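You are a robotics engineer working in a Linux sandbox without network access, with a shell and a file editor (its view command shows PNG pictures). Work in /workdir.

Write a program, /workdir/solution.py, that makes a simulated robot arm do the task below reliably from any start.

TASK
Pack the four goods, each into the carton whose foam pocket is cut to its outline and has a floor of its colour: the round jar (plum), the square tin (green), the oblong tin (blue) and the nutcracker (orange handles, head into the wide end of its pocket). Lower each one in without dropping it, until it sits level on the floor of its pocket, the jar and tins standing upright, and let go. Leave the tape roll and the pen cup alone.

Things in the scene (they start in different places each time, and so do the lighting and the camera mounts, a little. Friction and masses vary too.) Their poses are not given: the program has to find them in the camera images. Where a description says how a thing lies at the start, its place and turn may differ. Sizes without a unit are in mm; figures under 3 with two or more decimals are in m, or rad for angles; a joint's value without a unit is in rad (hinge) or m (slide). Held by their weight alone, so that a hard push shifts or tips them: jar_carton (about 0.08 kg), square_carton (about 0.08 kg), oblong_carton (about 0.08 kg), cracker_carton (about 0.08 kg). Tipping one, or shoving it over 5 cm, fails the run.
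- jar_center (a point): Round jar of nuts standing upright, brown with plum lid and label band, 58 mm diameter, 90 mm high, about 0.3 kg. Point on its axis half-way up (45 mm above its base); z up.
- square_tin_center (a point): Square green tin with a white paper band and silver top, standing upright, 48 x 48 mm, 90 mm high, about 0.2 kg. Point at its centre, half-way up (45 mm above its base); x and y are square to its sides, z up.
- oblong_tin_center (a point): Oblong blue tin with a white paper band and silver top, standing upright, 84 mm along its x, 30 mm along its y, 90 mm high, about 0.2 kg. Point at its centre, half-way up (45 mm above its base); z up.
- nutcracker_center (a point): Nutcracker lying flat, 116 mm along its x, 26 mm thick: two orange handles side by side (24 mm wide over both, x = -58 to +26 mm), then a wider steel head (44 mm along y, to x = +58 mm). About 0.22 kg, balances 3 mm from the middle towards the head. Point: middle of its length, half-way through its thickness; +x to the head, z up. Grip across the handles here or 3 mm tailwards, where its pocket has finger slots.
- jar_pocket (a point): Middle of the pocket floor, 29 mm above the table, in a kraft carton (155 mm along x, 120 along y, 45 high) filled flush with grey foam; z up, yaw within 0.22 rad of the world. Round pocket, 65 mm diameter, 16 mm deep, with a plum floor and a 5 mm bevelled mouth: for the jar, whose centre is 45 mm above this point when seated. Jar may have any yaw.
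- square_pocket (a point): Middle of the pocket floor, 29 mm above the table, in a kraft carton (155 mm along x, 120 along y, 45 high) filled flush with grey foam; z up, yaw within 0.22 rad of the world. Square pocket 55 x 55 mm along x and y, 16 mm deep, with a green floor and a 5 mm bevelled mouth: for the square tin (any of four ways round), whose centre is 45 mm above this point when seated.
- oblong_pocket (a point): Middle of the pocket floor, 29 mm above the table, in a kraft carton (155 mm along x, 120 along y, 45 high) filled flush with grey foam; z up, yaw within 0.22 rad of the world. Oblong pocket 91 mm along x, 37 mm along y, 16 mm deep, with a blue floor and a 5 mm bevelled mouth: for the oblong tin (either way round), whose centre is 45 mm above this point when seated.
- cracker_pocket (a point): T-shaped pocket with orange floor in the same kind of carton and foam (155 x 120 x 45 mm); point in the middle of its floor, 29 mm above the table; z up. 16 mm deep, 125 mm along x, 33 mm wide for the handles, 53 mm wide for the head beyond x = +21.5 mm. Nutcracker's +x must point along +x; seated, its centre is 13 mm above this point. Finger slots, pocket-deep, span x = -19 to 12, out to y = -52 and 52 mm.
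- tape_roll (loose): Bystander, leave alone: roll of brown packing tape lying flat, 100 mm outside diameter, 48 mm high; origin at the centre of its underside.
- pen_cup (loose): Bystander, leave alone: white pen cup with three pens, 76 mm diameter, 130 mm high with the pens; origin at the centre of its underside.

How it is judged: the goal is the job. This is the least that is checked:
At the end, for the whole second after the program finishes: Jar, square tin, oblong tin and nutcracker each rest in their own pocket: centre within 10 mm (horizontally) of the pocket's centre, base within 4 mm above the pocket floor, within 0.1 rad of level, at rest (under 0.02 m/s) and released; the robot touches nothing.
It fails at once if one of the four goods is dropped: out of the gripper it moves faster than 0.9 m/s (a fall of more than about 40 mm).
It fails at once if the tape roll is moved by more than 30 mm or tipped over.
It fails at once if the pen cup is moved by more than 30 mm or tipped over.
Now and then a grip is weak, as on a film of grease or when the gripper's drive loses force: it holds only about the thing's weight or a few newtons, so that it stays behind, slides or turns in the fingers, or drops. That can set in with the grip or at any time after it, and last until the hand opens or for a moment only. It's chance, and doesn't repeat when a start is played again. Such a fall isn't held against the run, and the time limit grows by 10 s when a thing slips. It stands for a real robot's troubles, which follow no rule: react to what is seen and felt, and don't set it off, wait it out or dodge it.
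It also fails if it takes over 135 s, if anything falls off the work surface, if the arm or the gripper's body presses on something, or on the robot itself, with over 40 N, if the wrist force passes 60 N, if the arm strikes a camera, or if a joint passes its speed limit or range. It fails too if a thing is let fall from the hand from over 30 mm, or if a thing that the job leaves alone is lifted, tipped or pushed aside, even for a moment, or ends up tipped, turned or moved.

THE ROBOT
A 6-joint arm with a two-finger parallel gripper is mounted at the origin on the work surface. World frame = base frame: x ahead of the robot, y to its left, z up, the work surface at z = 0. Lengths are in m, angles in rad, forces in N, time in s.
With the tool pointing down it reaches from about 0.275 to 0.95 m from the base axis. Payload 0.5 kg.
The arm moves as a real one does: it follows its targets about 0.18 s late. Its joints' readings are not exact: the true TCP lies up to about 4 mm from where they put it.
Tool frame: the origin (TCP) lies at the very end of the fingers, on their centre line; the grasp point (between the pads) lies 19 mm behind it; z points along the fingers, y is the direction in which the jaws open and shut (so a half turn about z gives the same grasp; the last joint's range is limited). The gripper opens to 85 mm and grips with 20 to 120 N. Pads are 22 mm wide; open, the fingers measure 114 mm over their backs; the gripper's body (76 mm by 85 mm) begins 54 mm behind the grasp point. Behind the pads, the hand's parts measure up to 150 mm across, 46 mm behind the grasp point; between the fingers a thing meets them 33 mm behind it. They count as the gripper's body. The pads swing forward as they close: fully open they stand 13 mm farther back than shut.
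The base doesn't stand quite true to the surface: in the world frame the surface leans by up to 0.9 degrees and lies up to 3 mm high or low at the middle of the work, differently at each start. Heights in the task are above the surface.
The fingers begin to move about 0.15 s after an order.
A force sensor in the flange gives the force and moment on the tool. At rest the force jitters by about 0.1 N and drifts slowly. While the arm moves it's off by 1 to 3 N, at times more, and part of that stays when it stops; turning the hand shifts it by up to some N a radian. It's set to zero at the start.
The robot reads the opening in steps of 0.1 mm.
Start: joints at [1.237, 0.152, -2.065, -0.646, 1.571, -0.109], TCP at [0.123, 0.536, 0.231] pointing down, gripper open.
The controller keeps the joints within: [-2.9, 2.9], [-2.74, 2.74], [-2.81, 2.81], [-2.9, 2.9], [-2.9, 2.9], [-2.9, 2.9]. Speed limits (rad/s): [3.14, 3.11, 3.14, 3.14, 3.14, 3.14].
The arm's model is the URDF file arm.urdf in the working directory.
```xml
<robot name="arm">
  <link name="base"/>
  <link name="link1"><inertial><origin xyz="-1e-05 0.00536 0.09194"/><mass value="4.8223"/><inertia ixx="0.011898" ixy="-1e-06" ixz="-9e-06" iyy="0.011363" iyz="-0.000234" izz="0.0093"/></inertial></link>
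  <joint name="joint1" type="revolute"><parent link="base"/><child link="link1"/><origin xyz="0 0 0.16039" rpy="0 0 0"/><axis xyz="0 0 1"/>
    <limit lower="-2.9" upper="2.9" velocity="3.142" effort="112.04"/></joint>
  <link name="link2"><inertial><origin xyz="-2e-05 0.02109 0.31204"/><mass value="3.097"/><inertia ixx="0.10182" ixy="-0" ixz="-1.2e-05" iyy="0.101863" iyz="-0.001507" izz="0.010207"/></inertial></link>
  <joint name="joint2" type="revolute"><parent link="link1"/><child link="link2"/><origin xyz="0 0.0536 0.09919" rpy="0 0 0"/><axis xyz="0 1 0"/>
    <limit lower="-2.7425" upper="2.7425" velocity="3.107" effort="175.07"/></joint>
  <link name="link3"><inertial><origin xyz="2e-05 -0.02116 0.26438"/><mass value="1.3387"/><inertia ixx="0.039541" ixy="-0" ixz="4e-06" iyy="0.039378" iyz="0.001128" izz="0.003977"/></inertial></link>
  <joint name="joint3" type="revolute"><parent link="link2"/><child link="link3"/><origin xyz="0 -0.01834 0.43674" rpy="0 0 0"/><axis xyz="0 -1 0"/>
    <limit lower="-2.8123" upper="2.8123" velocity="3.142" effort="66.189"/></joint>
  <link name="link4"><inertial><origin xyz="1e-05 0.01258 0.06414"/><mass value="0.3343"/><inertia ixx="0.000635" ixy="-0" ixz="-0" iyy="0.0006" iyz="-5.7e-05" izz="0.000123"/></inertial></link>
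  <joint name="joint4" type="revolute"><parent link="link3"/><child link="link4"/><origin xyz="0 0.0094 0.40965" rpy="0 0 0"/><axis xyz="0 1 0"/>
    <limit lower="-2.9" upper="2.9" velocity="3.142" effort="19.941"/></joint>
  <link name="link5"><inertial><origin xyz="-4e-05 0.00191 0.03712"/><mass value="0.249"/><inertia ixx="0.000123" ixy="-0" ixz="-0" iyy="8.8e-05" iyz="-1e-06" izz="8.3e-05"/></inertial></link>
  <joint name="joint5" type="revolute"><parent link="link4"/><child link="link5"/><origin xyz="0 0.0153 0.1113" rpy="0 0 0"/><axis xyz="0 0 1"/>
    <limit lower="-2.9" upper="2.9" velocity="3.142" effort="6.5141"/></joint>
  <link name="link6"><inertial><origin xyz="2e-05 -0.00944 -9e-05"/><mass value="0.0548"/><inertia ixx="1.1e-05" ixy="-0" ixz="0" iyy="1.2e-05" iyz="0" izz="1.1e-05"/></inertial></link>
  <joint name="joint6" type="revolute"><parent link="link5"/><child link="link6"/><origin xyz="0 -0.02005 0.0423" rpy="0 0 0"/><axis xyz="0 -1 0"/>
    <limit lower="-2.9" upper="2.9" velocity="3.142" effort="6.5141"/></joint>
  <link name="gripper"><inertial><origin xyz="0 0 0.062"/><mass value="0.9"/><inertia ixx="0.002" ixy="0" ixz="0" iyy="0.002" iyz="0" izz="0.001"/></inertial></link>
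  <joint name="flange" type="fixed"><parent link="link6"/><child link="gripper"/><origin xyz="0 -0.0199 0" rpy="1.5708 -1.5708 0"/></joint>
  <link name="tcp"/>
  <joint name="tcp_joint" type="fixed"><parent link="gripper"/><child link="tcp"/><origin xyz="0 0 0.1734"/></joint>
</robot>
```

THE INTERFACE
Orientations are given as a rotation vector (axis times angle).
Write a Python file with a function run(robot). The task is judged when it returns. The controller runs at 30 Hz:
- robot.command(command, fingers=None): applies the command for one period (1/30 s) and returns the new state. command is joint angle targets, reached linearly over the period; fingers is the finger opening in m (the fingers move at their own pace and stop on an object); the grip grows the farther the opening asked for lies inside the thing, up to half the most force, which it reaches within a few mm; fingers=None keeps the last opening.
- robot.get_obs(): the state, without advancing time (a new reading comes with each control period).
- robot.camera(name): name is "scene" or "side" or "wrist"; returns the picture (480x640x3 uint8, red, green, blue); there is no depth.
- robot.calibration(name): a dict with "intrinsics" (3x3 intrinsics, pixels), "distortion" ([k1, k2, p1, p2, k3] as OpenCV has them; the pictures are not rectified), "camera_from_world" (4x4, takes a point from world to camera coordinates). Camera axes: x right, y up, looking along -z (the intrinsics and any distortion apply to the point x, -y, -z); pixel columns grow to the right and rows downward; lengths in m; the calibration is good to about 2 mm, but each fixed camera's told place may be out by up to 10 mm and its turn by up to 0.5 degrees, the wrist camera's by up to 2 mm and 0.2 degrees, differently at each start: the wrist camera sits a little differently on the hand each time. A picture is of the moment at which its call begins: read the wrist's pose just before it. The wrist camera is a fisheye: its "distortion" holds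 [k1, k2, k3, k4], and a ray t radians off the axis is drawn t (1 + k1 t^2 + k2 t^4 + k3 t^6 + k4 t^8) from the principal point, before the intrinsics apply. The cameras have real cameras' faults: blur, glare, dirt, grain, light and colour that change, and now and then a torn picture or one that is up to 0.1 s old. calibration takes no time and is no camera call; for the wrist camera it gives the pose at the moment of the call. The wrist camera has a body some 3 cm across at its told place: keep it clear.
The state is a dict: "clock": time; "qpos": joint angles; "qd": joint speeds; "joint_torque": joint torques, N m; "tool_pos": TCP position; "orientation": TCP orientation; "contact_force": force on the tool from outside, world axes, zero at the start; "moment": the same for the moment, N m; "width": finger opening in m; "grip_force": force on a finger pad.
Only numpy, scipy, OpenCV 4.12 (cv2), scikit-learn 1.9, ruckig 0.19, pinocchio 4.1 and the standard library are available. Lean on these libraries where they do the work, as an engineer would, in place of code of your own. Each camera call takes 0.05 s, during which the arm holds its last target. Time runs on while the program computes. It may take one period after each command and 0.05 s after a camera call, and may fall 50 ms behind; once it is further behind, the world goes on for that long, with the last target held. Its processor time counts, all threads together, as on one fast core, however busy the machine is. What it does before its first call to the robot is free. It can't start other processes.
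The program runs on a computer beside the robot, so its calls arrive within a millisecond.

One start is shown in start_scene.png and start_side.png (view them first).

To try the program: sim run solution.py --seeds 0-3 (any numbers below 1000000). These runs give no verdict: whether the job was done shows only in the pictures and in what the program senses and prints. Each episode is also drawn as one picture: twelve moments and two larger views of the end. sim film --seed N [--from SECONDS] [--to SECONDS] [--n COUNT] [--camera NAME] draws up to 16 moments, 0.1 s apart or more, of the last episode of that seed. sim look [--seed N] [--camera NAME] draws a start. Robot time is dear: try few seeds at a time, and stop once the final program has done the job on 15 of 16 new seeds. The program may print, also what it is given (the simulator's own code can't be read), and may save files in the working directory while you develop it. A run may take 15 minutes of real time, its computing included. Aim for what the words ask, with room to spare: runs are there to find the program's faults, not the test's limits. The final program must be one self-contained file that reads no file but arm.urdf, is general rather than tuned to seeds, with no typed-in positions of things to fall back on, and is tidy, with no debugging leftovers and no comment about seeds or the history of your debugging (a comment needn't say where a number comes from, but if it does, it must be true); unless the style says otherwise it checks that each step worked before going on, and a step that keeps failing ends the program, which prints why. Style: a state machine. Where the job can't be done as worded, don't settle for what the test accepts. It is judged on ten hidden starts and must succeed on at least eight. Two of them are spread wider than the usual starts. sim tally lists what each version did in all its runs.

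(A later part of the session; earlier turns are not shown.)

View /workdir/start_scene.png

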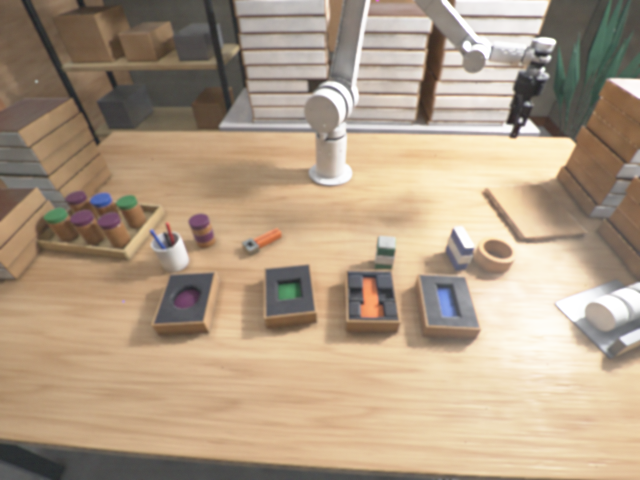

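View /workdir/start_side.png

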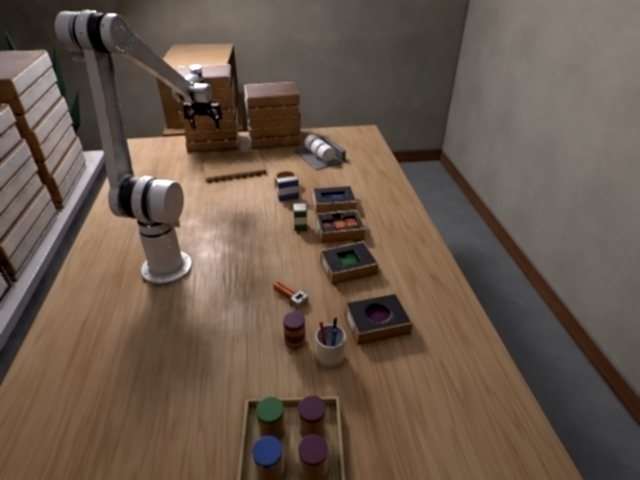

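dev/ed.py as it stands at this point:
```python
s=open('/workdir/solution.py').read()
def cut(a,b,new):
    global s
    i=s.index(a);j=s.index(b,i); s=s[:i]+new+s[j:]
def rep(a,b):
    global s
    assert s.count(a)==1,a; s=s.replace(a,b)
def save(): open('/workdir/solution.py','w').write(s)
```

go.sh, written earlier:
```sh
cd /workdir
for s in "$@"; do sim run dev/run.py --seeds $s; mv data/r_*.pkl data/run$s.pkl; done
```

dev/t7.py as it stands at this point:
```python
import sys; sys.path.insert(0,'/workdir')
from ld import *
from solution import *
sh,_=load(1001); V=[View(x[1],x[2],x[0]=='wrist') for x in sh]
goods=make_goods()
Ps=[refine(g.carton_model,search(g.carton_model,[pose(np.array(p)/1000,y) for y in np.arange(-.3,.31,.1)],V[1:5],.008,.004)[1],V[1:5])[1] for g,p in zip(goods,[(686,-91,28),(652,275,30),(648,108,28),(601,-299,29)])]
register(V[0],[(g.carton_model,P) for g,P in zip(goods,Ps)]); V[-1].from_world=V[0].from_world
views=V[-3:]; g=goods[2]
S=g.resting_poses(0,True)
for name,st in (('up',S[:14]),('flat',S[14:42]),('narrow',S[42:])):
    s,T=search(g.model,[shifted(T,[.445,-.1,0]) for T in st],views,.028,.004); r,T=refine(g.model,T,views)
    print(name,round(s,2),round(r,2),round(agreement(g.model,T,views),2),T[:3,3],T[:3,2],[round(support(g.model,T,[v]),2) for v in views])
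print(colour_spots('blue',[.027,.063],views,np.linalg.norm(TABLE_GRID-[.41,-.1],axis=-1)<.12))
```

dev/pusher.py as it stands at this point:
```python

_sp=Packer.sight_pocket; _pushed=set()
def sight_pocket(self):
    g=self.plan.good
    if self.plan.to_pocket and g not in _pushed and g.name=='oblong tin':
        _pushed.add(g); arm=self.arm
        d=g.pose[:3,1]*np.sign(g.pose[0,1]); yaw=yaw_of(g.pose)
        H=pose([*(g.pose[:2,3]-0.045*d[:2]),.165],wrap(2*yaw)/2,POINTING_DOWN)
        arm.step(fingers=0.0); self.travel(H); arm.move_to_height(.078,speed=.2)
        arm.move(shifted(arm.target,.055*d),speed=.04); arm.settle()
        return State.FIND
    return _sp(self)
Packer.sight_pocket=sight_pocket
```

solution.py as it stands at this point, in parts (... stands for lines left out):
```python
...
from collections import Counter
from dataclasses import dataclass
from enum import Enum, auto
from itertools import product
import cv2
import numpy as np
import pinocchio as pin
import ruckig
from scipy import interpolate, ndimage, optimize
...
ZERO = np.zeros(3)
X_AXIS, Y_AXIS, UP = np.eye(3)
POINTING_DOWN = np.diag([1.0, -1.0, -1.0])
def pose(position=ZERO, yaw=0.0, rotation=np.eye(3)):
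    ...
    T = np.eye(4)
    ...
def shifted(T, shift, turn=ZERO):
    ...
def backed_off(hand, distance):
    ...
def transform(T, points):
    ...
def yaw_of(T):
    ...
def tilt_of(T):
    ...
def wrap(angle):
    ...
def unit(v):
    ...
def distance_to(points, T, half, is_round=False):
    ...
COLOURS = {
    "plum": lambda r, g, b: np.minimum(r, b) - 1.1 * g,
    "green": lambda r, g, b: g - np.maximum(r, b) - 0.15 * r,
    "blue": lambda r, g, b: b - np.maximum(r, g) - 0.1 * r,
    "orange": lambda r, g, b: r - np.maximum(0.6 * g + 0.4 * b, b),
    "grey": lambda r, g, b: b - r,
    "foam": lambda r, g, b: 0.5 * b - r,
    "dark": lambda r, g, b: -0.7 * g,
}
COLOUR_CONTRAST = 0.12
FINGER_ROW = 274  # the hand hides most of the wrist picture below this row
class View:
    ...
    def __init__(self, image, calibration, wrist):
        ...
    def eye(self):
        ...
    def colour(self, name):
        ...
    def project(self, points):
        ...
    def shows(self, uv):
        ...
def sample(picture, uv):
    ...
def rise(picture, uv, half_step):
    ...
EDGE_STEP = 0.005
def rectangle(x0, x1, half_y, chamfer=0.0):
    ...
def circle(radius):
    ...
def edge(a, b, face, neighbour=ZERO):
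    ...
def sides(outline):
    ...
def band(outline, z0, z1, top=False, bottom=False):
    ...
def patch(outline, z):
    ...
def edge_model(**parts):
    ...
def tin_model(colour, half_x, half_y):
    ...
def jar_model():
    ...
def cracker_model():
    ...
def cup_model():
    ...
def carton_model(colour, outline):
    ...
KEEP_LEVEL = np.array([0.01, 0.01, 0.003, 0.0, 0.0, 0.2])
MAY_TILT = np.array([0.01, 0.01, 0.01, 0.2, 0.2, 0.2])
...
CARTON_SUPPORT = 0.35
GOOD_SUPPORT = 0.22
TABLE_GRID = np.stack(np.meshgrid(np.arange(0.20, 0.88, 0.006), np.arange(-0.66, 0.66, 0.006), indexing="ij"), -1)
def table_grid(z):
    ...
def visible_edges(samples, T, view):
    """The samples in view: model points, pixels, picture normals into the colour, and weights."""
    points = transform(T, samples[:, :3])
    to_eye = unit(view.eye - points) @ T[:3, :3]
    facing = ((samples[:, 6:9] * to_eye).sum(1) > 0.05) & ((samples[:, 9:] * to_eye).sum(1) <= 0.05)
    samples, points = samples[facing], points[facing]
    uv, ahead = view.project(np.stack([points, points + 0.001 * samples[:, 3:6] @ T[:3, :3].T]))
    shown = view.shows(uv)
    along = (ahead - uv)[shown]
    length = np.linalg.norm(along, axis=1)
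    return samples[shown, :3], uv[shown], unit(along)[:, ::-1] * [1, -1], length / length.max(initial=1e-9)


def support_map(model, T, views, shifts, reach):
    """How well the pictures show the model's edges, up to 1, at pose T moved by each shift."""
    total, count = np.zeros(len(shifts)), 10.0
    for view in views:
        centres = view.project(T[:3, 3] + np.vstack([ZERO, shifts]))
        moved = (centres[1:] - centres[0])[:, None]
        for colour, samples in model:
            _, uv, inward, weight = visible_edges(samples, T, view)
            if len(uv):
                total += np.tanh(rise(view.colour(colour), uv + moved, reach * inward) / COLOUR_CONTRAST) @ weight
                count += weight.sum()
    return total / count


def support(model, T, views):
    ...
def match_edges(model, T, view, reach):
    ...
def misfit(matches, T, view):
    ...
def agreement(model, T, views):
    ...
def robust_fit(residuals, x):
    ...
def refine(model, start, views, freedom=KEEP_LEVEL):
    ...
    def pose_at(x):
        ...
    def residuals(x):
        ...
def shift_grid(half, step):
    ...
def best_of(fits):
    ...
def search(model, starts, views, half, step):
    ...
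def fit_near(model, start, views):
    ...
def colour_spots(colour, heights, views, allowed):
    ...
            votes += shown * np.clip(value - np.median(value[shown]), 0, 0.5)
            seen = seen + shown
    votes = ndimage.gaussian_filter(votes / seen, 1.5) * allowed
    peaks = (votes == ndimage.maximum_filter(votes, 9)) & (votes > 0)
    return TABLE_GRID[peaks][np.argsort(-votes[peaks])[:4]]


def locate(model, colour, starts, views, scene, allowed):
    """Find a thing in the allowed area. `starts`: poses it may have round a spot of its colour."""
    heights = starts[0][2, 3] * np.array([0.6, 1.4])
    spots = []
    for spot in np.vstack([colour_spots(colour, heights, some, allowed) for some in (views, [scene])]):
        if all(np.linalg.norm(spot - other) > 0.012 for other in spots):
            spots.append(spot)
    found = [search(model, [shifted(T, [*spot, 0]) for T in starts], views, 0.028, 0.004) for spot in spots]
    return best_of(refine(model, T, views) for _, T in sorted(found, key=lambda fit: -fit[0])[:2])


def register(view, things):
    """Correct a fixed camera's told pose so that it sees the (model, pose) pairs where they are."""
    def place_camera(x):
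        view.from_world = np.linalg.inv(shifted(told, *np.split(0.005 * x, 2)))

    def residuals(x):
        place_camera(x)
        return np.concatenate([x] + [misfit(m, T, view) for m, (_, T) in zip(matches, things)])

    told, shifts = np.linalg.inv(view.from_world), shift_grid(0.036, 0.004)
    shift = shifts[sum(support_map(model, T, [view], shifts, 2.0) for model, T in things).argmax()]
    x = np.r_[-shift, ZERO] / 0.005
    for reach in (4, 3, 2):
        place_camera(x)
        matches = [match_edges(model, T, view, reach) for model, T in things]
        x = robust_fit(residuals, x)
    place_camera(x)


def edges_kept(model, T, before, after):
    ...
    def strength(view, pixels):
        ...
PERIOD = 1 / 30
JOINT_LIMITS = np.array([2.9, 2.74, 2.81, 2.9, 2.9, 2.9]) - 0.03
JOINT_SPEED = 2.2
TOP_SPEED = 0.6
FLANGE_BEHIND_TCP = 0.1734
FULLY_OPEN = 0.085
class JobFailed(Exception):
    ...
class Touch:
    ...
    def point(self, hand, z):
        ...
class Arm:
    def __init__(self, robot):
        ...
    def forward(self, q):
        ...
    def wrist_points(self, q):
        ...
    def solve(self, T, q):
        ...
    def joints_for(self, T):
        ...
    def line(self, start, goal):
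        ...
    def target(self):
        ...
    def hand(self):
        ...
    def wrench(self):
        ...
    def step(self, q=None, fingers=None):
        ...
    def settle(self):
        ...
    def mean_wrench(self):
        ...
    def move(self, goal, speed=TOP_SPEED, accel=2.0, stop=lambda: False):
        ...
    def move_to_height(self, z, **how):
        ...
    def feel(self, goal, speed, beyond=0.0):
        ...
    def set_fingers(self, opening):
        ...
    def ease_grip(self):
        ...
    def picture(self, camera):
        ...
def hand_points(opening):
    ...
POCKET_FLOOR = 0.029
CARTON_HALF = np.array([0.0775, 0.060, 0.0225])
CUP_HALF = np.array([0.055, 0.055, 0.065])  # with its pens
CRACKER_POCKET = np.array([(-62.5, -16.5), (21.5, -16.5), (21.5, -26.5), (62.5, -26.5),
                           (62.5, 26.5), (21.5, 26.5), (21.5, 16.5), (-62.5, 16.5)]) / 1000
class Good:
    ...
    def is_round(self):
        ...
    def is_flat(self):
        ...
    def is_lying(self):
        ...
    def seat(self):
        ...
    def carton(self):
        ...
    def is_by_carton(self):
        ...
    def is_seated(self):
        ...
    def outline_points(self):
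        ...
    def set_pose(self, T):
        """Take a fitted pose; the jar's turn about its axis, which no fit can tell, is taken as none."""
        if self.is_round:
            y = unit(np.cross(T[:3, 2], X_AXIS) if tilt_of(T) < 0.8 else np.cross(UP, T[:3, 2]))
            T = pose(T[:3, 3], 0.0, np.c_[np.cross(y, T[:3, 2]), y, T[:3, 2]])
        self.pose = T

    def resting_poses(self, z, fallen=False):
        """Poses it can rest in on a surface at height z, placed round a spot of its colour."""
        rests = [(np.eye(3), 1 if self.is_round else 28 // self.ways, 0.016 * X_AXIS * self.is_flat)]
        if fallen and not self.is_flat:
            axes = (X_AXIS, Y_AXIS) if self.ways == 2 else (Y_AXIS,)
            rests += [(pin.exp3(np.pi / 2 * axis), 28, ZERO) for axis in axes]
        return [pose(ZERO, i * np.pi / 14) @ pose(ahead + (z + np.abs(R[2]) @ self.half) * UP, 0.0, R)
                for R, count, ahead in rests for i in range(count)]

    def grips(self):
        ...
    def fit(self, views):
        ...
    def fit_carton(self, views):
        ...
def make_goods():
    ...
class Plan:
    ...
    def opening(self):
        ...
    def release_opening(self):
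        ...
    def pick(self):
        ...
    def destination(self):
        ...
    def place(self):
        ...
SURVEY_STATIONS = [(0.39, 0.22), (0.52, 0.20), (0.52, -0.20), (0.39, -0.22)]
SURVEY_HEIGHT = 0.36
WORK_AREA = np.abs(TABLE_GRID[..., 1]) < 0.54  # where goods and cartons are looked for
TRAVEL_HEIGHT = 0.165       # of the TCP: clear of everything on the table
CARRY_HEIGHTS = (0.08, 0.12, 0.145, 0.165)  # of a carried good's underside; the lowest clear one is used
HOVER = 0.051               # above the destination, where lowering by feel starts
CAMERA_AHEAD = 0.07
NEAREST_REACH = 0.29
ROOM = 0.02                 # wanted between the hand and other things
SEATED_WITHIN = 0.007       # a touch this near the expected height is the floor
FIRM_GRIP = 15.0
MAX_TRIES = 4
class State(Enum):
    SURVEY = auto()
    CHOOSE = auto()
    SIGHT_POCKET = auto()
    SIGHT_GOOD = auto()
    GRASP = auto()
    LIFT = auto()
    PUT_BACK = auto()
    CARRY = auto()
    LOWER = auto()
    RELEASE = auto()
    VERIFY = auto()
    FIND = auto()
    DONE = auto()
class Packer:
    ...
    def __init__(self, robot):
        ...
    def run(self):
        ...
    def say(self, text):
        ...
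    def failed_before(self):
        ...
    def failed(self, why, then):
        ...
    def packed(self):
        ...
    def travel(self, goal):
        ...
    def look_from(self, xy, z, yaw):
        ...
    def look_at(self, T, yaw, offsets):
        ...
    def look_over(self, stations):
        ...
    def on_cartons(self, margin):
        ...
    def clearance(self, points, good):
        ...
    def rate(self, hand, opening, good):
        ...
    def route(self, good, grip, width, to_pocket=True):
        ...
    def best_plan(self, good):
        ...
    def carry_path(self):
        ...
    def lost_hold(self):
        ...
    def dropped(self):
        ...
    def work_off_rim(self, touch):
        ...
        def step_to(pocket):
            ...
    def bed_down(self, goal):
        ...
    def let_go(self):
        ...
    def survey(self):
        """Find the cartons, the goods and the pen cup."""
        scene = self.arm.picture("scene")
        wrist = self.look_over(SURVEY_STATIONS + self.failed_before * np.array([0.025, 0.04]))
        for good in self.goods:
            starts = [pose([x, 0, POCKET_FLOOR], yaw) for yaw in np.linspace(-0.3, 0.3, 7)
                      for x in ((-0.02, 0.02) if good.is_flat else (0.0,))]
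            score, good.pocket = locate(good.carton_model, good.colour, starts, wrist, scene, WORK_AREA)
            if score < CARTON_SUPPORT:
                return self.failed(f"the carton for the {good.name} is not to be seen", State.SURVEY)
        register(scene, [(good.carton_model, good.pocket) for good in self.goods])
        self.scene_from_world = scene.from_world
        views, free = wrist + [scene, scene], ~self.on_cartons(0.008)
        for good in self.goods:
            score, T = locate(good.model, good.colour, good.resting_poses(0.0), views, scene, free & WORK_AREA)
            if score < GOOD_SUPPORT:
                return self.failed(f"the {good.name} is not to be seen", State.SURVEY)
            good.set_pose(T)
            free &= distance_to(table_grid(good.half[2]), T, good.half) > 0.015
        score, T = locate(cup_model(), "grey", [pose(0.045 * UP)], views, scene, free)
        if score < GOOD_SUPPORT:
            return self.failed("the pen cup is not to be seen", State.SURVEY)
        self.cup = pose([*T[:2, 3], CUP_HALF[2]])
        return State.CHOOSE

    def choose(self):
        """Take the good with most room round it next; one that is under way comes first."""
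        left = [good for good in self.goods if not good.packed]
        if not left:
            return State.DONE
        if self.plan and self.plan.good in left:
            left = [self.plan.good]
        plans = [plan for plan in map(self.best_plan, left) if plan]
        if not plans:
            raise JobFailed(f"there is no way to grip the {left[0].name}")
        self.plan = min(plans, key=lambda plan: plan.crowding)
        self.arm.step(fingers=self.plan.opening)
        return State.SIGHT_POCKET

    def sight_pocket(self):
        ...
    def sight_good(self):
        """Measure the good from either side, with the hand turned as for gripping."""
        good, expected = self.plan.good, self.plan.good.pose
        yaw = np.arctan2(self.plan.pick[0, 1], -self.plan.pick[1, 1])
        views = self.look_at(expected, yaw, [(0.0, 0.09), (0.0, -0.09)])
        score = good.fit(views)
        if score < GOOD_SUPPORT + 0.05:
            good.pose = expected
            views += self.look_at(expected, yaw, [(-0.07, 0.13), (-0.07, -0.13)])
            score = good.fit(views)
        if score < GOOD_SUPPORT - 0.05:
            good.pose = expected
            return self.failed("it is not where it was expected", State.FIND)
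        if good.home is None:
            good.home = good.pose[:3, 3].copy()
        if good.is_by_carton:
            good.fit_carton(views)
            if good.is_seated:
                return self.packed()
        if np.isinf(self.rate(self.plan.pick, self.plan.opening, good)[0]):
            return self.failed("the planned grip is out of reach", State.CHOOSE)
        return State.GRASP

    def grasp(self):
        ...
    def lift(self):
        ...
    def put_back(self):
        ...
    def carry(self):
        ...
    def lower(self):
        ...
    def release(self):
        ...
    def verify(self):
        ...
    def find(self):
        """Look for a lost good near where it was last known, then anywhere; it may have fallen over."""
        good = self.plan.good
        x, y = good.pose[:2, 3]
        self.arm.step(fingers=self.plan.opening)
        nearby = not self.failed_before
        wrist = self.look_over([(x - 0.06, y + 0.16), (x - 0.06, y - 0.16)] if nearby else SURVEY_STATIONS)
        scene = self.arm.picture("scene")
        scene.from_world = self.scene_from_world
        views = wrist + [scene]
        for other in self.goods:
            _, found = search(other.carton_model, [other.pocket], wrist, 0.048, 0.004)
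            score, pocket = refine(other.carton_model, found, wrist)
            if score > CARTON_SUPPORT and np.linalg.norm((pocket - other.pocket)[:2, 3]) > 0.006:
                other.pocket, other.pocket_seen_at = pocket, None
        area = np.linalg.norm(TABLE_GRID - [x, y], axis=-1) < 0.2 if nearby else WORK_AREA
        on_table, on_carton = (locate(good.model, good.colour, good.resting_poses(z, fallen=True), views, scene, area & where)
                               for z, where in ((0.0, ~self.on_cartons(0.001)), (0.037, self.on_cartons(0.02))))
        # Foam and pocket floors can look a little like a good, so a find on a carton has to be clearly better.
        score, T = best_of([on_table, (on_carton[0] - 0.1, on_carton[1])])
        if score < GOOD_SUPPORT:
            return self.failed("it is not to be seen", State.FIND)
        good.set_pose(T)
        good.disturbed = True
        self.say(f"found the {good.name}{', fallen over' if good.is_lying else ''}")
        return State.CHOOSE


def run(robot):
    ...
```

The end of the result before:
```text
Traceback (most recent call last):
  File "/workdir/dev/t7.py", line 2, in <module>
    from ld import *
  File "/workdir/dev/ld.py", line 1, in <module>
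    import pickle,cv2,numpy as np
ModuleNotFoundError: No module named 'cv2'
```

```bash
cd /workdir; python dev/t7.py
```

```text
up 0.42 0.57 0.44 [ 0.444 -0.097  0.051] [0. 0. 1.] [np.float64(0.22), np.float64(0.38), np.float64(0.77)]
flat 0.29 0.3 0.11 [ 0.418 -0.105  0.014] [ 0.115 -0.993  0.   ] [np.float64(0.19), np.float64(0.17), np.float64(0.49)]
narrow 0.59 0.6 0.23 [ 0.443 -0.1    0.048] [ 0.047 -0.999  0.   ] [np.float64(0.56), np.float64(0.51), np.float64(0.55)]
[[ 0.44  -0.078]
 [ 0.446 -0.114]
 [ 0.314 -0.048]
 [ 0.308 -0.162]]
```

```bash
cd /workdir/dev; python - <<'E'
from ed import *
cut("    facing = ((samples[:, 6:9]","def support_map",'''    facing, beside = (samples[:, 6:9] * to_eye).sum(1), (samples[:, 9:] * to_eye).sum(1)
    uv, ahead = view.project(np.stack([points, points + 0.001 * samples[:, 3:6] @ T[:3, :3].T]))
    shown = (facing > 0.05) & (beside <= 0.05) & view.shows(uv)
    along = (ahead - uv)[shown]
    length = np.linalg.norm(along, axis=1)
    # Foreshortened edges count for less, and so do those within a face that is seen edge-on.
    openness = np.where(samples[:, 9:].any(axis=1), 1.0, np.minimum(facing / 0.3, 1.0))[shown]
    return samples[shown, :3], uv[shown], unit(along)[:, ::-1] * [1, -1], openness * length / length.max(initial=1e-9)


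''')
cut("def locate(","def register",'''def locate(model, colour, stances, views, scene, allowed):
    """Find a thing in the allowed area. Returns (support, pose).

    `stances`: for each way it may rest, the poses to try round a spot of its colour.
    """
    heights = stances[0][0][2, 3] * np.array([0.6, 1.4])
    spots = []
    for spot in np.vstack([colour_spots(colour, heights, some, allowed) for some in (views, [scene])]):
        if all(np.linalg.norm(spot - other) > 0.012 for other in spots):
            spots.append(spot)
    fits = []
    for starts in stances:
        found = [search(model, [shifted(T, [*spot, 0]) for T in starts], views, 0.028, 0.004) for spot in spots]
        fits += [refine(model, T, views) for _, T in sorted(found, key=lambda fit: -fit[0])[:2]]
    return max(fits, key=lambda fit: fit[0] + agreement(model, fit[1], views), default=(0.0, None))


''')
cut("    def resting_poses","        rests = [(np.eye(3)",'''    def stances(self, z, fallen=False):
        """For each way it can rest on a surface at height z, its poses round a spot of its colour."""
''')
rep('''        return [pose(ZERO, i * np.pi / 14) @ pose(ahead + (z + np.abs(R[2]) @ self.half) * UP, 0.0, R)
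                for R, count, ahead in rests for i in range(count)]''','''        return [[pose(ZERO, i * np.pi / 14) @ pose(ahead + (z + np.abs(R[2]) @ self.half) * UP, 0.0, R)
                 for i in range(count)] for R, count, ahead in rests]''')
import ed; ed.s=ed.s.replace("resting_poses","stances")
rep("good.colour, starts, wrist","good.colour, [starts], wrist")
rep('[pose(0.045 * UP)], views','[[pose(0.045 * UP)]], views')
rep("[(x - 0.06, y + 0.16), (x - 0.06, y - 0.16)]","[(x - 0.13, y + 0.16), (x, y - 0.16)]")
rep('''        if not plans:
            raise JobFailed(f"there is no way to grip the {left[0].name}")
''','''        if not plans:
            self.plan = Plan(left[0], np.eye(4), 2 * left[0].half[1])
            return self.failed("there is no way to grip it as it seems to lie", State.FIND)
''')
save()
E
cd ..; sed -i 's/S=g.resting_poses(0,True)/S=sum(g.stances(0,True),[])/' dev/t7.py; python dev/t7.py; python dev/t5.py | cut -c1-130; sed -i 's/.055\*d),speed=.04/.075*d),speed=.09/; s/move_to_height(.078/move_to_height(.083/' dev/pusher.py;  (cat solution.py; echo '
_b=Packer.best_plan
Packer.best_plan=lambda s,g: _b(s,g) if g.name=="oblong tin" else None
_p=Packer.packed
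Packer.packed=lambda s: (_p(s),State.DONE)[1]'; cat dev/pusher.py dev/rec.py) > dev/run.py; bash dev/go.sh 1
```

```text
up 0.65 0.73 0.46 [ 0.444 -0.097  0.051] [0. 0. 1.] [np.float64(0.45), np.float64(0.41), np.float64(0.84)]
flat 0.29 0.3 0.11 [ 0.418 -0.105  0.014] [ 0.115 -0.993  0.   ] [np.float64(0.19), np.float64(0.17), np.float64(0.49)]
narrow 0.61 0.61 0.23 [ 0.443 -0.1    0.048] [ 0.047 -0.999  0.   ] [np.float64(0.56), np.float64(0.55), np.float64(0.55)]
[[ 0.44  -0.078]
 [ 0.446 -0.114]
 [ 0.314 -0.048]
 [ 0.308 -0.162]]
5 squ 1 | s0.46 a0.45 t0.00 [-1. -4. -0.] | s0.53 a0.35 t0.15 [-1. -2. -2.] | s0.48 a0.54 t0.04 [-2. -5. -5.]
5 jar 1 | s0.64 a0.41 t0.00 [-2. -2. -1.] | s0.68 a0.40 t0.26 [-7. -8.  3.] | s0.64 a0.43 t0.02 [-3. -2. -1.]
5 obl 1 | s0.53 a0.54 t0.00 [-4.  2. 19.] | s0.66 a0.64 t0.19 [-3. -2.  6.] | s0.61 a0.60 t0.10 [-3.  0. 14.]
5 obl 2 | s0.65 a0.32 t0.00 [-9. -1.  5.] | s0.71 a0.65 t0.18 [-3. -2.  7.] | s0.71 a0.64 t0.18 [-3. -2.  7.]
5 obl 1 | s0.58 a0.57 t0.00 [-3.  5. 21.] | s0.76 a0.69 t0.19 [-2.  0.  6.] | s0.69 a0.66 t0.16 [-2.  1.  9.]
5 obl 2 | s0.68 a0.31 t0.00 [-8.  1.  5.] | s0.73 a0.66 t0.18 [-3.  0.  7.] | s0.73 a0.66 t0.18 [-3.  0.  7.]
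5 nut 1 | s0.67 a0.45 t0.00 [3. 1. 1.] | s0.70 a0.40 t0.20 [ 3. -3.  7.] | s0.64 a0.47 t0.08 [ 3. -0.  3.]
24 squ 1 | s0.67 a0.46 t0.00 [1. 0. 1.] | s0.69 a0.54 t0.02 [ 1. -1. -5.] | s0.69 a0.54 t0.02 [ 1. -1. -5.]
24 jar 1 | s0.64 a0.35 t0.00 [1. 3. 3.] | s0.64 a0.39 t0.24 [-4. -1.  6.] | s0.65 a0.36 t0.05 [2. 3. 3.]
24 obl 1 | s0.75 a0.48 t0.00 [0. 4. 6.] | s0.76 a0.48 t0.07 [ 3.  1. -4.] | s0.77 a0.52 t0.04 [ 1.  1. -5.]
24 nut 1 | s0.52 a0.46 t0.00 [-1.  3.  3.] | s0.50 a0.51 t0.09 [-1.  3.  4.] | s0.51 a0.52 t0.09 [-2.  3.  4.]
9 squ 1 | s0.63 a0.55 t0.00 [ 2. -2. -3.] | s0.65 a0.57 t0.02 [ 2. -3. -8.] | s0.65 a0.59 t0.04 [ 1. -2. -5.]
9 jar 1 | s0.63 a0.28 t0.00 [ 2. -2. -0.] | s0.65 a0.32 t0.35 [10. -9.  4.] | s0.62 a0.29 t0.04 [ 2. -2.  1.]
9 obl 1 | s0.80 a0.63 t0.00 [ 0. -2. -6.] | s0.79 a0.65 t0.02 [-0. -2. -4.] | s0.79 a0.65 t0.02 [-0. -2. -4.]
9 nut 1 | s0.73 a0.57 t0.00 [ 1. -2. -4.] | s0.72 a0.58 t0.07 [ 1. -2. -3.] | s0.73 a0.57 t0.07 [ 1. -2. -3.]
seed 1: ran (37.62 s, 5.88 s of it while the program computed)
  peaks (forces smoothed over 0.04 s; joint_speed as a share of its limit): {'wrist_N': 9.04, 'joint_speed': 0.65}
  printed:
      5.8 s     .SURVEY green 0.92 [686 -91  28] plum 0.84 [652 275  30] blue 0.90 [648 108  28] orange 0.95 [ 601 -299   29] green 0.81 [341 347  53] plum 0.87 [ 350 -300   49] blue 0.84 [410 -98  50] orange 0.74 [417 164  17] grey 0.89 [ 443 -442   47]
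     16.2 s  found the oblong tin
     16.2 s     .FIND blue 0.76 [465 -96  48] blue 0.46 [ 574 -287   33] LYING
     20.7 s     .SIGHT_POCKET near 0.90 [ 0.7 -0.5 -1.5]
     23.7 s     .SIGHT_GOOD near 0.88 [ 5.  -0.7 -3.9]
     29.5 s     .LIFT kept 0.96 z 0.129 crowd 0.000 cost 0.1 q6 1.2
     31.5 s     .CARRY z 0.129 crowd 0.000 cost 0.1 q6 1.2
     33.5 s     .LOWER touch 1.7 F[-3.5 -0.2 10.4]
     36.0 s  the oblong tin is packed
     36.0 s     .VERIFY near 0.90 [-0.2  0.3 -0.4] near 0.80 [0.7 1.3 0.5]
     36.0 s  all four goods are packed
    grips [(11.6, 1), (27.7, 18)]
seed 1 drawn, picture: /workdir/pics/film_21_1.png
1 run
```

```bash
cd /workdir; sed -i 's/np.sign(g.pose\[0,1\])/np.sign(-g.pose[0,1])/; s/.075\*d),speed=.09/.07*d),speed=.04/' dev/pusher.py; cat > dev/only.py <<'E'

_b=Packer.best_plan
Packer.best_plan=lambda s,g: _b(s,g) if g.name=="oblong tin" else None
_p=Packer.packed
Packer.packed=lambda s: (_p(s),State.DONE)[1]
E
cat solution.py dev/only.py dev/pusher.py dev/rec.py > dev/run.py; bash dev/go.sh 4
```

```text
seed 4: ran (38.38 s, 12.99 s of it while the program computed)
  peaks (forces smoothed over 0.04 s; joint_speed as a share of its limit): {'wrist_N': 2.3, 'joint_speed': 0.53}
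  printed:
      5.7 s     .SURVEY green 0.96 [648 -61  29] plum 0.78 [619 268  32] blue 0.96 [ 583 -298   31] orange 0.95 [670  93  30] green 0.83 [ 376 -263   49] plum 0.81 [455 155  50] blue 0.80 [ 439 -116   48] orange 0.63 [330 340  16] grey 0.86 [ 430 -454   48]
     16.8 s  found the oblong tin, fallen over
     16.8 s     .FIND blue 0.95 [414 -58  17] LYING blue 0.44 [635  16  42] LYING
     16.8 s  CHOOSE oblong tin: there is no way to grip it as it seems to lie
     22.7 s  found the oblong tin, fallen over
     22.7 s     .FIND blue 0.96 [413 -58  17] LYING blue 0.34 [624 -51  42] LYING
     22.7 s  CHOOSE oblong tin: there is no way to grip it as it seems to lie
     28.4 s  found the oblong tin, fallen over
     28.4 s     .FIND blue 0.96 [413 -58  17] LYING blue 0.34 [624 -51  42] LYING
     28.4 s  CHOOSE oblong tin: there is no way to grip it as it seems to lie
     34.7 s  found the oblong tin, fallen over
     34.7 s     .FIND blue 0.95 [413 -58  17] LYING blue 0.34 [624 -51  42] LYING
    Stopped: CHOOSE oblong tin: there is no way to grip it as it seems to lie (failed 4 times)
    grips []
seed 4 drawn, picture: /workdir/pics/film_22_4.png
1 run
```

```bash
cd /workdir/dev; python - <<'E'
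from ed import *
rep("        if good.home is None:\n","        if not good.disturbed:\n")
rep("            good.set_pose(T)\n            free &=","            good.set_pose(T)\n            good.home = T[:3, 3].copy()\n            free &=")
save()
E
cd ..; cat solution.py dev/only.py dev/pusher.py dev/rec.py > dev/run.py; bash dev/go.sh 4
```

```text
seed 4: ran (56.64 s, 6.88 s of it while the program computed)
  peaks (forces smoothed over 0.04 s; joint_speed as a share of its limit): {'wrist_N': 12.66, 'joint_speed': 0.66}
  printed:
      5.7 s     .SURVEY green 0.96 [648 -61  29] plum 0.78 [619 268  32] blue 0.96 [ 583 -298   31] orange 0.95 [670  93  30] green 0.83 [ 376 -263   49] plum 0.81 [455 155  50] blue 0.80 [ 439 -116   48] orange 0.63 [330 340  16] grey 0.86 [ 430 -454   48]
     17.0 s  found the oblong tin, fallen over
     17.0 s     .FIND blue 0.95 [414 -58  17] LYING blue 0.43 [635  16  42] LYING
     23.3 s     .SIGHT_GOOD near 0.91 [ 0.5 -1.6 -2.6] tilt 1.57 0.91 [ 0.414 -0.059  0.015]
     29.5 s     .LIFT kept 1.00 z 0.083 crowd 0.000 cost 14.7 q6 -2.2
     33.8 s     .CARRY z 0.083 crowd 0.000 cost 14.7 q6 -2.2
     35.9 s     .LOWER touch 1.7 F[-2.2  2.  10.2]
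     40.4 s     .SIGHT_POCKET near 0.93 [ 2.3 -1.7 -0.8]
     43.0 s     .SIGHT_GOOD near 0.86 [-0.5  5.1 -1.1]
     48.8 s     .LIFT kept 0.93 z 0.129 crowd 0.000 cost 0.0 q6 -0.4
     50.3 s     .CARRY z 0.129 crowd 0.000 cost 0.0 q6 -0.4
     52.4 s     .LOWER touch -0.1 F[-1.4  1.1  7.5]
     55.1 s  the oblong tin is packed
     55.1 s     .VERIFY near 0.90 [-0.4  0.1 -0.4] near 0.78 [ 0.3 -0.6 -3.7]
     55.1 s  all four goods are packed
    grips [(27.5, 71), (47.0, 57)]
seed 4 drawn, picture: /workdir/pics/film_23_4.png
1 run
```

```bash
cd /workdir; cat solution.py dev/rec.py > dev/run.py; bash dev/go.sh 17 18 23 30 31 32 | grep -v -e "is packed" -e "printed" -e "1 run" -e "\.CARRY"
```

```text
seed 17: ran (79.04 s, 3.23 s of it while the program computed)
  peaks (forces smoothed over 0.04 s; joint_speed as a share of its limit): {'wrist_N': 10.3, 'joint_speed': 0.64}
      5.8 s     .SURVEY green 0.97 [ 561 -175   32] plum 0.93 [ 538 -375   31] blue 0.92 [680 226  36] orange 0.95 [492  21  34] green 0.76 [ 402 -153   49] plum 0.76 [ 397 -244   46] blue 0.77 [417 177  52] orange 0.62 [504 285  20] grey 0.77 [ 375 -363   39]
     10.3 s     .SIGHT_POCKET near 0.93 [ 2.5 -0.2 -1.7]
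     13.2 s     .SIGHT_GOOD near 0.64 [ 2.9 -3.2 -2.1]
     18.9 s     .LIFT kept 1.00 z 0.129 crowd 0.000 cost 0.1 q6 0.6
     22.7 s     .LOWER touch 1.5 F[-2.   0.4  9.1]
     25.2 s     .VERIFY near 0.79 [-0.7 -0.1 -0.8] near 0.67 [-1.9  0.   0.9]
     26.9 s     .SIGHT_POCKET near 0.90 [ 3.3 -2.2 -3.4]
     29.9 s     .SIGHT_GOOD near 0.76 [ 3.1 -2.1 -2.5]
     35.9 s     .LIFT kept 1.00 z 0.214 crowd 0.000 cost 0.1 q6 0.9
     40.2 s     .LOWER touch 0.2 F[-1.1  0.8  6.9]
     42.9 s     .VERIFY near 0.81 [-0.4  0.1 -0.2] near 0.56 [-1.  -0.4 -0.6]
     44.8 s     .SIGHT_POCKET near 0.93 [-0.1  0.6 -1.4]
     47.6 s     .SIGHT_GOOD near 0.86 [-0.9 -0.1 -2.1]
     53.2 s     .LIFT kept 0.93 z 0.129 crowd 0.000 cost 0.0 q6 -0.1
     57.0 s     .LOWER touch 0.3 F[-2.1 -0.7  7.8]
     59.4 s     .VERIFY near 0.90 [-0.1  0.1 -0.2] near 0.75 [-1.   1.   3.5]
     61.0 s     .SIGHT_POCKET near 0.94 [ 0.3 -0.3 -3. ]
     64.5 s     .SIGHT_GOOD near 0.81 [-1.7 -1.  -0.7]
     70.0 s     .LIFT kept 0.89 z 0.085 crowd 0.000 cost 0.7 q6 2.6
     74.8 s     .LOWER touch 1.4 F[-3.3 -0.1 11.9]
     77.5 s     .VERIFY near 0.90 [-0.5 -0.5 -0.5] near 0.72 [-0.9  0.5 -0.1]
     77.5 s  all four goods are packed
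    grips [(17.1, 64), (33.8, 63), (51.5, 60), (68.2, 61)]
seed 17 drawn, picture: /workdir/pics/film_24_17.png
seed 18: ran (94.64 s, 4.99 s of it while the program computed)
  peaks (forces smoothed over 0.04 s; joint_speed as a share of its limit): {'wrist_N': 7.72, 'joint_speed': 0.66}
      5.8 s     .SURVEY green 0.88 [ 650 -283   35] plum 0.63 [652 284  39] blue 0.85 [ 669 -120   34] orange 0.92 [647  49  36] green 0.79 [509 -53  51] plum 0.84 [ 489 -266   49] blue 0.86 [444  56  51] orange 0.60 [374 384  21] grey 0.83 [ 527 -410   49]
     12.0 s     .SIGHT_POCKET near 0.87 [ 2.4 -0.9 -1.1]
     14.7 s     .SIGHT_GOOD near 0.66 [ 1.4  0.  -2.8]
     20.4 s     .LIFT kept 0.80 z 0.129 crowd 0.000 cost 0.0 q6 0.2
     24.1 s     .LOWER touch 0.1 F[-1.3  0.3  6.3]
     26.8 s     .VERIFY near 0.80 [-0.6  0.2 -0.4] near 0.67 [ 0.5 -0.8 -1.5]
     28.6 s     .SIGHT_POCKET near 0.80 [ 1.   0.7 -4.1]
     31.6 s     .SIGHT_GOOD near 0.71 [ 3.5  1.1 -1.5]
     37.3 s     .LIFT kept 1.00 z 0.129 crowd 0.000 cost 0.0 q6 -0.1
     41.8 s     .LOWER touch 0.0 F[-1.6 -0.7  6.8]
     44.3 s     .VERIFY near 0.80 [-0.3  0.1 -0.2] near 0.63 [ 0.3 -0.4 -1.4]
     46.3 s     .SIGHT_POCKET near 0.86 [ 1.2  0.3 -0. ]
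     49.0 s     .SIGHT_GOOD near 0.76 [ 0.6 -0.8 -2.2]
     54.6 s     .LIFT kept 1.00 z 0.129 crowd 0.000 cost 0.0 q6 0.0
     58.4 s     .LOWER touch 1.2 F[-2.3  0.6  9.6]
     60.9 s     .VERIFY near 0.90 [-0.5 -0.4 -0.7] near 0.79 [ 1.  -0.8 -2. ]
     63.7 s     .SIGHT_GOOD near 0.77 [-0.8 -0.4 -5.5]
     69.4 s     .LIFT kept 0.84 z 0.085 crowd 0.000 cost 10.1 q6 -0.3
     73.1 s     .LOWER touch 0.4 F[-1.  -0.8  7. ]
     76.4 s     .SIGHT_POCKET near 0.94 [ 0.9  0.5 -2.3]
     79.8 s     .SIGHT_GOOD near 0.84 [1.2 4.1 0.1]
     85.5 s     .LIFT kept 1.00 z 0.085 crowd 0.000 cost 0.6 q6 2.5
     90.3 s     .LOWER touch 0.9 F[-1.9  0.3  8.7]
     93.0 s     .VERIFY near 0.90 [-0.2 -0.3 -0.4] near 0.75 [-0.4 -1.8 -5.2]
     93.0 s  all four goods are packed
    grips [(18.6, 65), (35.5, 64), (52.8, 61), (67.5, 61), (83.6, 61)]
seed 18 drawn, picture: /workdir/pics/film_25_18.png
seed 23: ran (79.77 s, 3.98 s of it while the program computed)
  peaks (forces smoothed over 0.04 s; joint_speed as a share of its limit): {'wrist_N': 6.74, 'joint_speed': 0.65}
      5.8 s     .SURVEY green 0.94 [ 601 -381   40] plum 0.94 [564 -60  36] blue 0.70 [523 374  31] orange 0.86 [694  96  34] green 0.72 [ 408 -159   53] plum 0.76 [512 195  51] blue 0.70 [558  86  48] orange 0.68 [ 333 -359   23] grey 0.40 [ 417 -442   33]
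     11.0 s     .SIGHT_POCKET near 0.91 [ 4.4 -2.1 -4. ]
     13.7 s     .SIGHT_GOOD near 0.58 [ 3.  -1.1 -3.7]
     19.4 s     .LIFT kept 0.86 z 0.129 crowd 0.000 cost 0.1 q6 -0.6
     23.2 s     .LOWER touch 0.2 F[-1.4  1.1  5.9]
     25.8 s     .VERIFY near 0.79 [-0.6 -0.2 -0.3] near 0.51 [ 0.1 -1.2 -4. ]
     27.2 s     .SIGHT_POCKET near 0.91 [ 1.7 -0.1 -3. ]
     29.6 s     .SIGHT_GOOD near 0.65 [-0.7  0.4 -2.1]
     35.5 s     .LIFT kept 0.86 z 0.169 crowd 0.000 cost 0.0 q6 0.3
     39.5 s     .LOWER touch 3.4 F[-2.4  0.8  9.3]
     42.0 s     .VERIFY near 0.78 [-0.7 -0.3  0.2] near 0.64 [ 1.2 -1.1 -0.4]
     43.7 s     .SIGHT_POCKET near 0.90 [ 0.   0.4 -1.5]
     47.0 s     .SIGHT_GOOD near 0.82 [ 2.  -1.5 -0.5]
     52.7 s     .LIFT kept 1.00 z 0.129 crowd 0.005 cost 1.7 q6 -1.3
     57.2 s     .LOWER touch 0.5 F[-2.2 -1.   8.2]
     59.8 s     .VERIFY near 0.89 [-0.2  0.1  0.8] near 0.75 [ 0.7 -1.3 -4.5]
     61.6 s     .SIGHT_POCKET near 0.91 [ 1.5  0.9 -2.5]
     64.6 s     .SIGHT_GOOD near 0.74 [ 3.9 -0.8 -3.7]
     70.5 s     .LIFT kept 0.92 z 0.150 crowd 0.008 cost 2.4 q6 -0.2
     75.5 s     .LOWER touch 2.0 F[-2.9  0.2  8.5]
     78.1 s     .VERIFY near 0.90 [-0.4 -0.4  0.1] near 0.62 [0.1 0.4 1.3]
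     78.1 s  all four goods are packed
    grips [(17.6, 63), (33.6, 64), (50.9, 61), (68.4, 61)]
seed 23 drawn, picture: /workdir/pics/film_26_23.png
seed 30: ran (93.07 s, 4.86 s of it while the program computed)
  peaks (forces smoothed over 0.04 s; joint_speed as a share of its limit): {'wrist_N': 8.75, 'joint_speed': 0.61}
      5.8 s     .SURVEY green 0.81 [585 373  32] plum 0.95 [ 591 -255   31] blue 0.87 [608 186  30] orange 0.94 [572 -17  30] green 0.81 [ 366 -282   47] plum 0.77 [426 190  46] blue 0.83 [458 125  45] orange 0.68 [411 -96  14] grey 0.87 [ 451 -441   46]
     12.3 s     .SIGHT_POCKET near 0.92 [-1.3  1.6 -6.4]
     15.5 s     .SIGHT_GOOD near 0.72 [ 2.5 -0.3 -3.3]
     20.4 s  LIFT square tin: it does not come along
     20.4 s     .LIFT kept 0.24
     26.1 s     .SIGHT_GOOD near 0.68 [-0.9  1.4  0.7]
     32.0 s     .LIFT kept 0.95 z 0.169 crowd 0.000 cost 0.1 q6 -0.5
     37.3 s     .LOWER touch 0.8 F[-1.9 -1.2  7.7]
     39.8 s     .VERIFY near 0.85 [-0.2  0.4  0.5] near 0.64 [0.9 0.3 0.4]
     42.2 s     .SIGHT_POCKET near 0.91 [ 1.7 -1.  -0.7]
     45.5 s     .SIGHT_GOOD near 0.78 [-1.2 -0.7 -5.1]
     51.3 s     .LIFT kept 0.91 z 0.169 crowd 0.000 cost 0.2 q6 1.3
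     56.1 s     .LOWER touch 0.3 F[-1.4  0.4  7.4]
     58.7 s     .VERIFY near 0.83 [-0.4 -0.1 -0.5] near 0.66 [-0.1  0.3 -1.1]
     60.4 s     .SIGHT_POCKET near 0.93 [-0.5 -1.4 -2.1]
     63.0 s     .SIGHT_GOOD near 0.86 [-1.7 -1.7 -2.1]
     68.8 s     .LIFT kept 0.95 z 0.129 crowd 0.000 cost 0.0 q6 -0.4
     72.4 s     .LOWER touch 0.7 F[-0.3 -0.3  4.4]
     74.9 s     .VERIFY near 0.90 [-0.1  0.4 -0.2] near 0.79 [ 0.1  0.3 -0.9]
     76.5 s     .SIGHT_POCKET near 0.94 [ 0.5 -0.9 -2.3]
     79.3 s     .SIGHT_GOOD near 0.82 [ 1.5 -1.3 -1.7]
     85.0 s     .LIFT kept 0.94 z 0.085 crowd 0.000 cost 0.0 q6 0.5
     88.7 s     .LOWER touch 2.5 F[-2.8  0.5 10.7]
     91.4 s     .VERIFY near 0.90 [-0.4 -0.4 -0.6] near 0.69 [ 1.   0.6 -1.4]
     91.4 s  all four goods are packed
    grips [(19.4, 7), (30.1, 63), (49.4, 63), (67.0, 28), (83.1, 61)]
seed 30 drawn, picture: /workdir/pics/film_27_30.png
seed 31: ran (93.02 s, 4.83 s of it while the program computed)
  peaks (forces smoothed over 0.04 s; joint_speed as a share of its limit): {'wrist_N': 27.21, 'joint_speed': 0.65}
      5.8 s     .SURVEY green 0.94 [632  96  34] plum 0.91 [681 -96  34] blue 0.82 [642 268  35] orange 0.92 [ 618 -322   34] green 0.78 [ 428 -210   49] plum 0.78 [461 293  51] blue 0.78 [479 138  52] orange 0.74 [526 -44  20] grey 0.85 [ 480 -447   48]
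     12.1 s     .SIGHT_POCKET near 0.89 [ 0.1  0.2 -0.8]
     14.7 s     .SIGHT_GOOD near 0.74 [ 2.5 -1.8 -3.6]
     20.4 s     .LIFT kept 1.00 z 0.129 crowd 0.000 cost 0.0 q6 0.3
     24.3 s     .LOWER touch 0.8 F[-2.2  0.5  9. ]
     26.8 s     .VERIFY near 0.79 [-0.3  0.4  0.2] near 0.57 [-1.  -2.3 -2.8]
     28.4 s     .SIGHT_POCKET near 0.85 [ 1.5  0.8 -1.3]
     31.2 s     .SIGHT_GOOD near 0.76 [-0.7  0.4 -3.7]
     36.1 s  LIFT jar: it does not come along
     36.1 s     .LIFT kept 0.08
     36.9 s  easing the jar down
     39.6 s     .PUT_BACK touch 15.8 F[-0.   0.   7.4]
     42.6 s     .SIGHT_GOOD near 0.77 [ 3.8 -0.3  0.4]
     48.5 s     .LIFT kept 1.00 z 0.194 crowd 0.000 cost 0.0 q6 -0.1
     53.3 s     .LOWER touch 0.8 F[-1.4  0.1  7. ]
     55.9 s     .VERIFY near 0.77 [-0.6 -0.1 -0.1] near 0.65 [ 0.8 -2.7 -0.9]
     57.3 s     .SIGHT_POCKET near 0.90 [ 0.8  0.8 -0.8]
     60.4 s     .SIGHT_GOOD near 0.86 [-0.6  3.  -4.7]
     66.1 s     .LIFT kept 1.00 z 0.129 crowd 0.000 cost 0.1 q6 -1.2
     70.2 s     .LOWER touch -0.0 F[-2.1 -0.8  7.6]
     72.7 s     .VERIFY near 0.88 [-0.4  0.3  0.3] near 0.70 [ 0.4 -2.7 -3.3]
     74.9 s     .SIGHT_POCKET near 0.93 [ 3.6 -1.  -4.1]
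     78.3 s     .SIGHT_GOOD near 0.86 [ 2.5  2.3 -4.8]
     84.0 s     .LIFT kept 1.00 z 0.085 crowd 0.000 cost 0.5 q6 -2.3
     88.5 s     .LOWER touch 1.2 F[-2.   0.5  6.4]
     91.4 s     .VERIFY near 0.88 [-0.8 -0.1 -0.8] near 0.75 [-1.4 -1.9 -2.3]
     91.4 s  all four goods are packed
    grips [(18.6, 64), (35.1, 11), (46.5, 64), (64.3, 59), (82.1, 61)]
seed 31 drawn, picture: /workdir/pics/film_28_31.png
seed 32: ran (79.5 s, 4.35 s of it while the program computed)
  peaks (forces smoothed over 0.04 s; joint_speed as a share of its limit): {'wrist_N': 5.98, 'joint_speed': 0.44}
      5.8 s     .SURVEY green 0.87 [688 139  34] plum 0.91 [669 -62  33] blue 0.95 [ 628 -215   33] orange 0.84 [613 338  38] green 0.70 [511 128  51] plum 0.84 [ 393 -221   48] blue 0.71 [366 270  58] orange 0.71 [ 460 -317   19] grey 0.83 [ 549 -416   45]
     11.7 s     .SIGHT_POCKET near 0.92 [ 0.9 -0.2 -2. ]
     14.3 s     .SIGHT_GOOD near 0.75 [-0.7  0.3 -3.8]
     20.0 s     .LIFT kept 0.97 z 0.129 crowd 0.000 cost 0.0 q6 -0.3
     23.5 s     .LOWER touch 0.6 F[-1.9 -0.1  7.2]
     26.1 s     .VERIFY near 0.81 [-0.4 -0.  -0.4] near 0.60 [ 0.4 -0.3 -2.4]
     27.7 s     .SIGHT_POCKET near 0.91 [ 2.  -0.  -1.2]
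     30.4 s     .SIGHT_GOOD near 0.75 [ 4.7 -0.1 -0.9]
     36.0 s     .LIFT kept 0.95 z 0.129 crowd 0.000 cost 0.0 q6 -0.1
     39.8 s     .LOWER touch 1.0 F[-1.7  0.5  6.7]
     42.3 s     .VERIFY near 0.80 [-0.5 -0.4 -0.4] near 0.63 [ 0.4  0.2 -1.9]
     44.0 s     .SIGHT_POCKET near 0.93 [ 2.4 -0.7 -0.8]
     47.1 s     .SIGHT_GOOD near 0.88 [ -3.8   0.9 -11.6]
     52.8 s     .LIFT kept 0.97 z 0.129 crowd 0.000 cost 0.1 q6 -1.0
     57.2 s     .LOWER touch 1.0 F[-1.5  0.5  6. ]
     59.8 s     .VERIFY near 0.90 [-0.7 -0.5 -0.7] near 0.78 [ 0.1  0.1 -1.8]
     61.7 s     .SIGHT_POCKET near 0.94 [-0.6  1.7 -6. ]
     64.9 s     .SIGHT_GOOD near 0.85 [ 2.7 -1.9 -3.7]
     70.5 s     .LIFT kept 0.89 z 0.085 crowd 0.012 cost 3.6 q6 -0.2
     75.2 s     .LOWER touch 1.1 F[-2.6 -0.9  7.5]
     77.9 s     .VERIFY near 0.90 [-0.4  0.2 -0.4] near 0.72 [ 0.6 -0.7 -2.3]
     77.9 s  all four goods are packed
    grips [(18.2, 64), (34.3, 63), (51.0, 60), (68.6, 62)]
seed 32 drawn, picture: /workdir/pics/film_29_32.png
```

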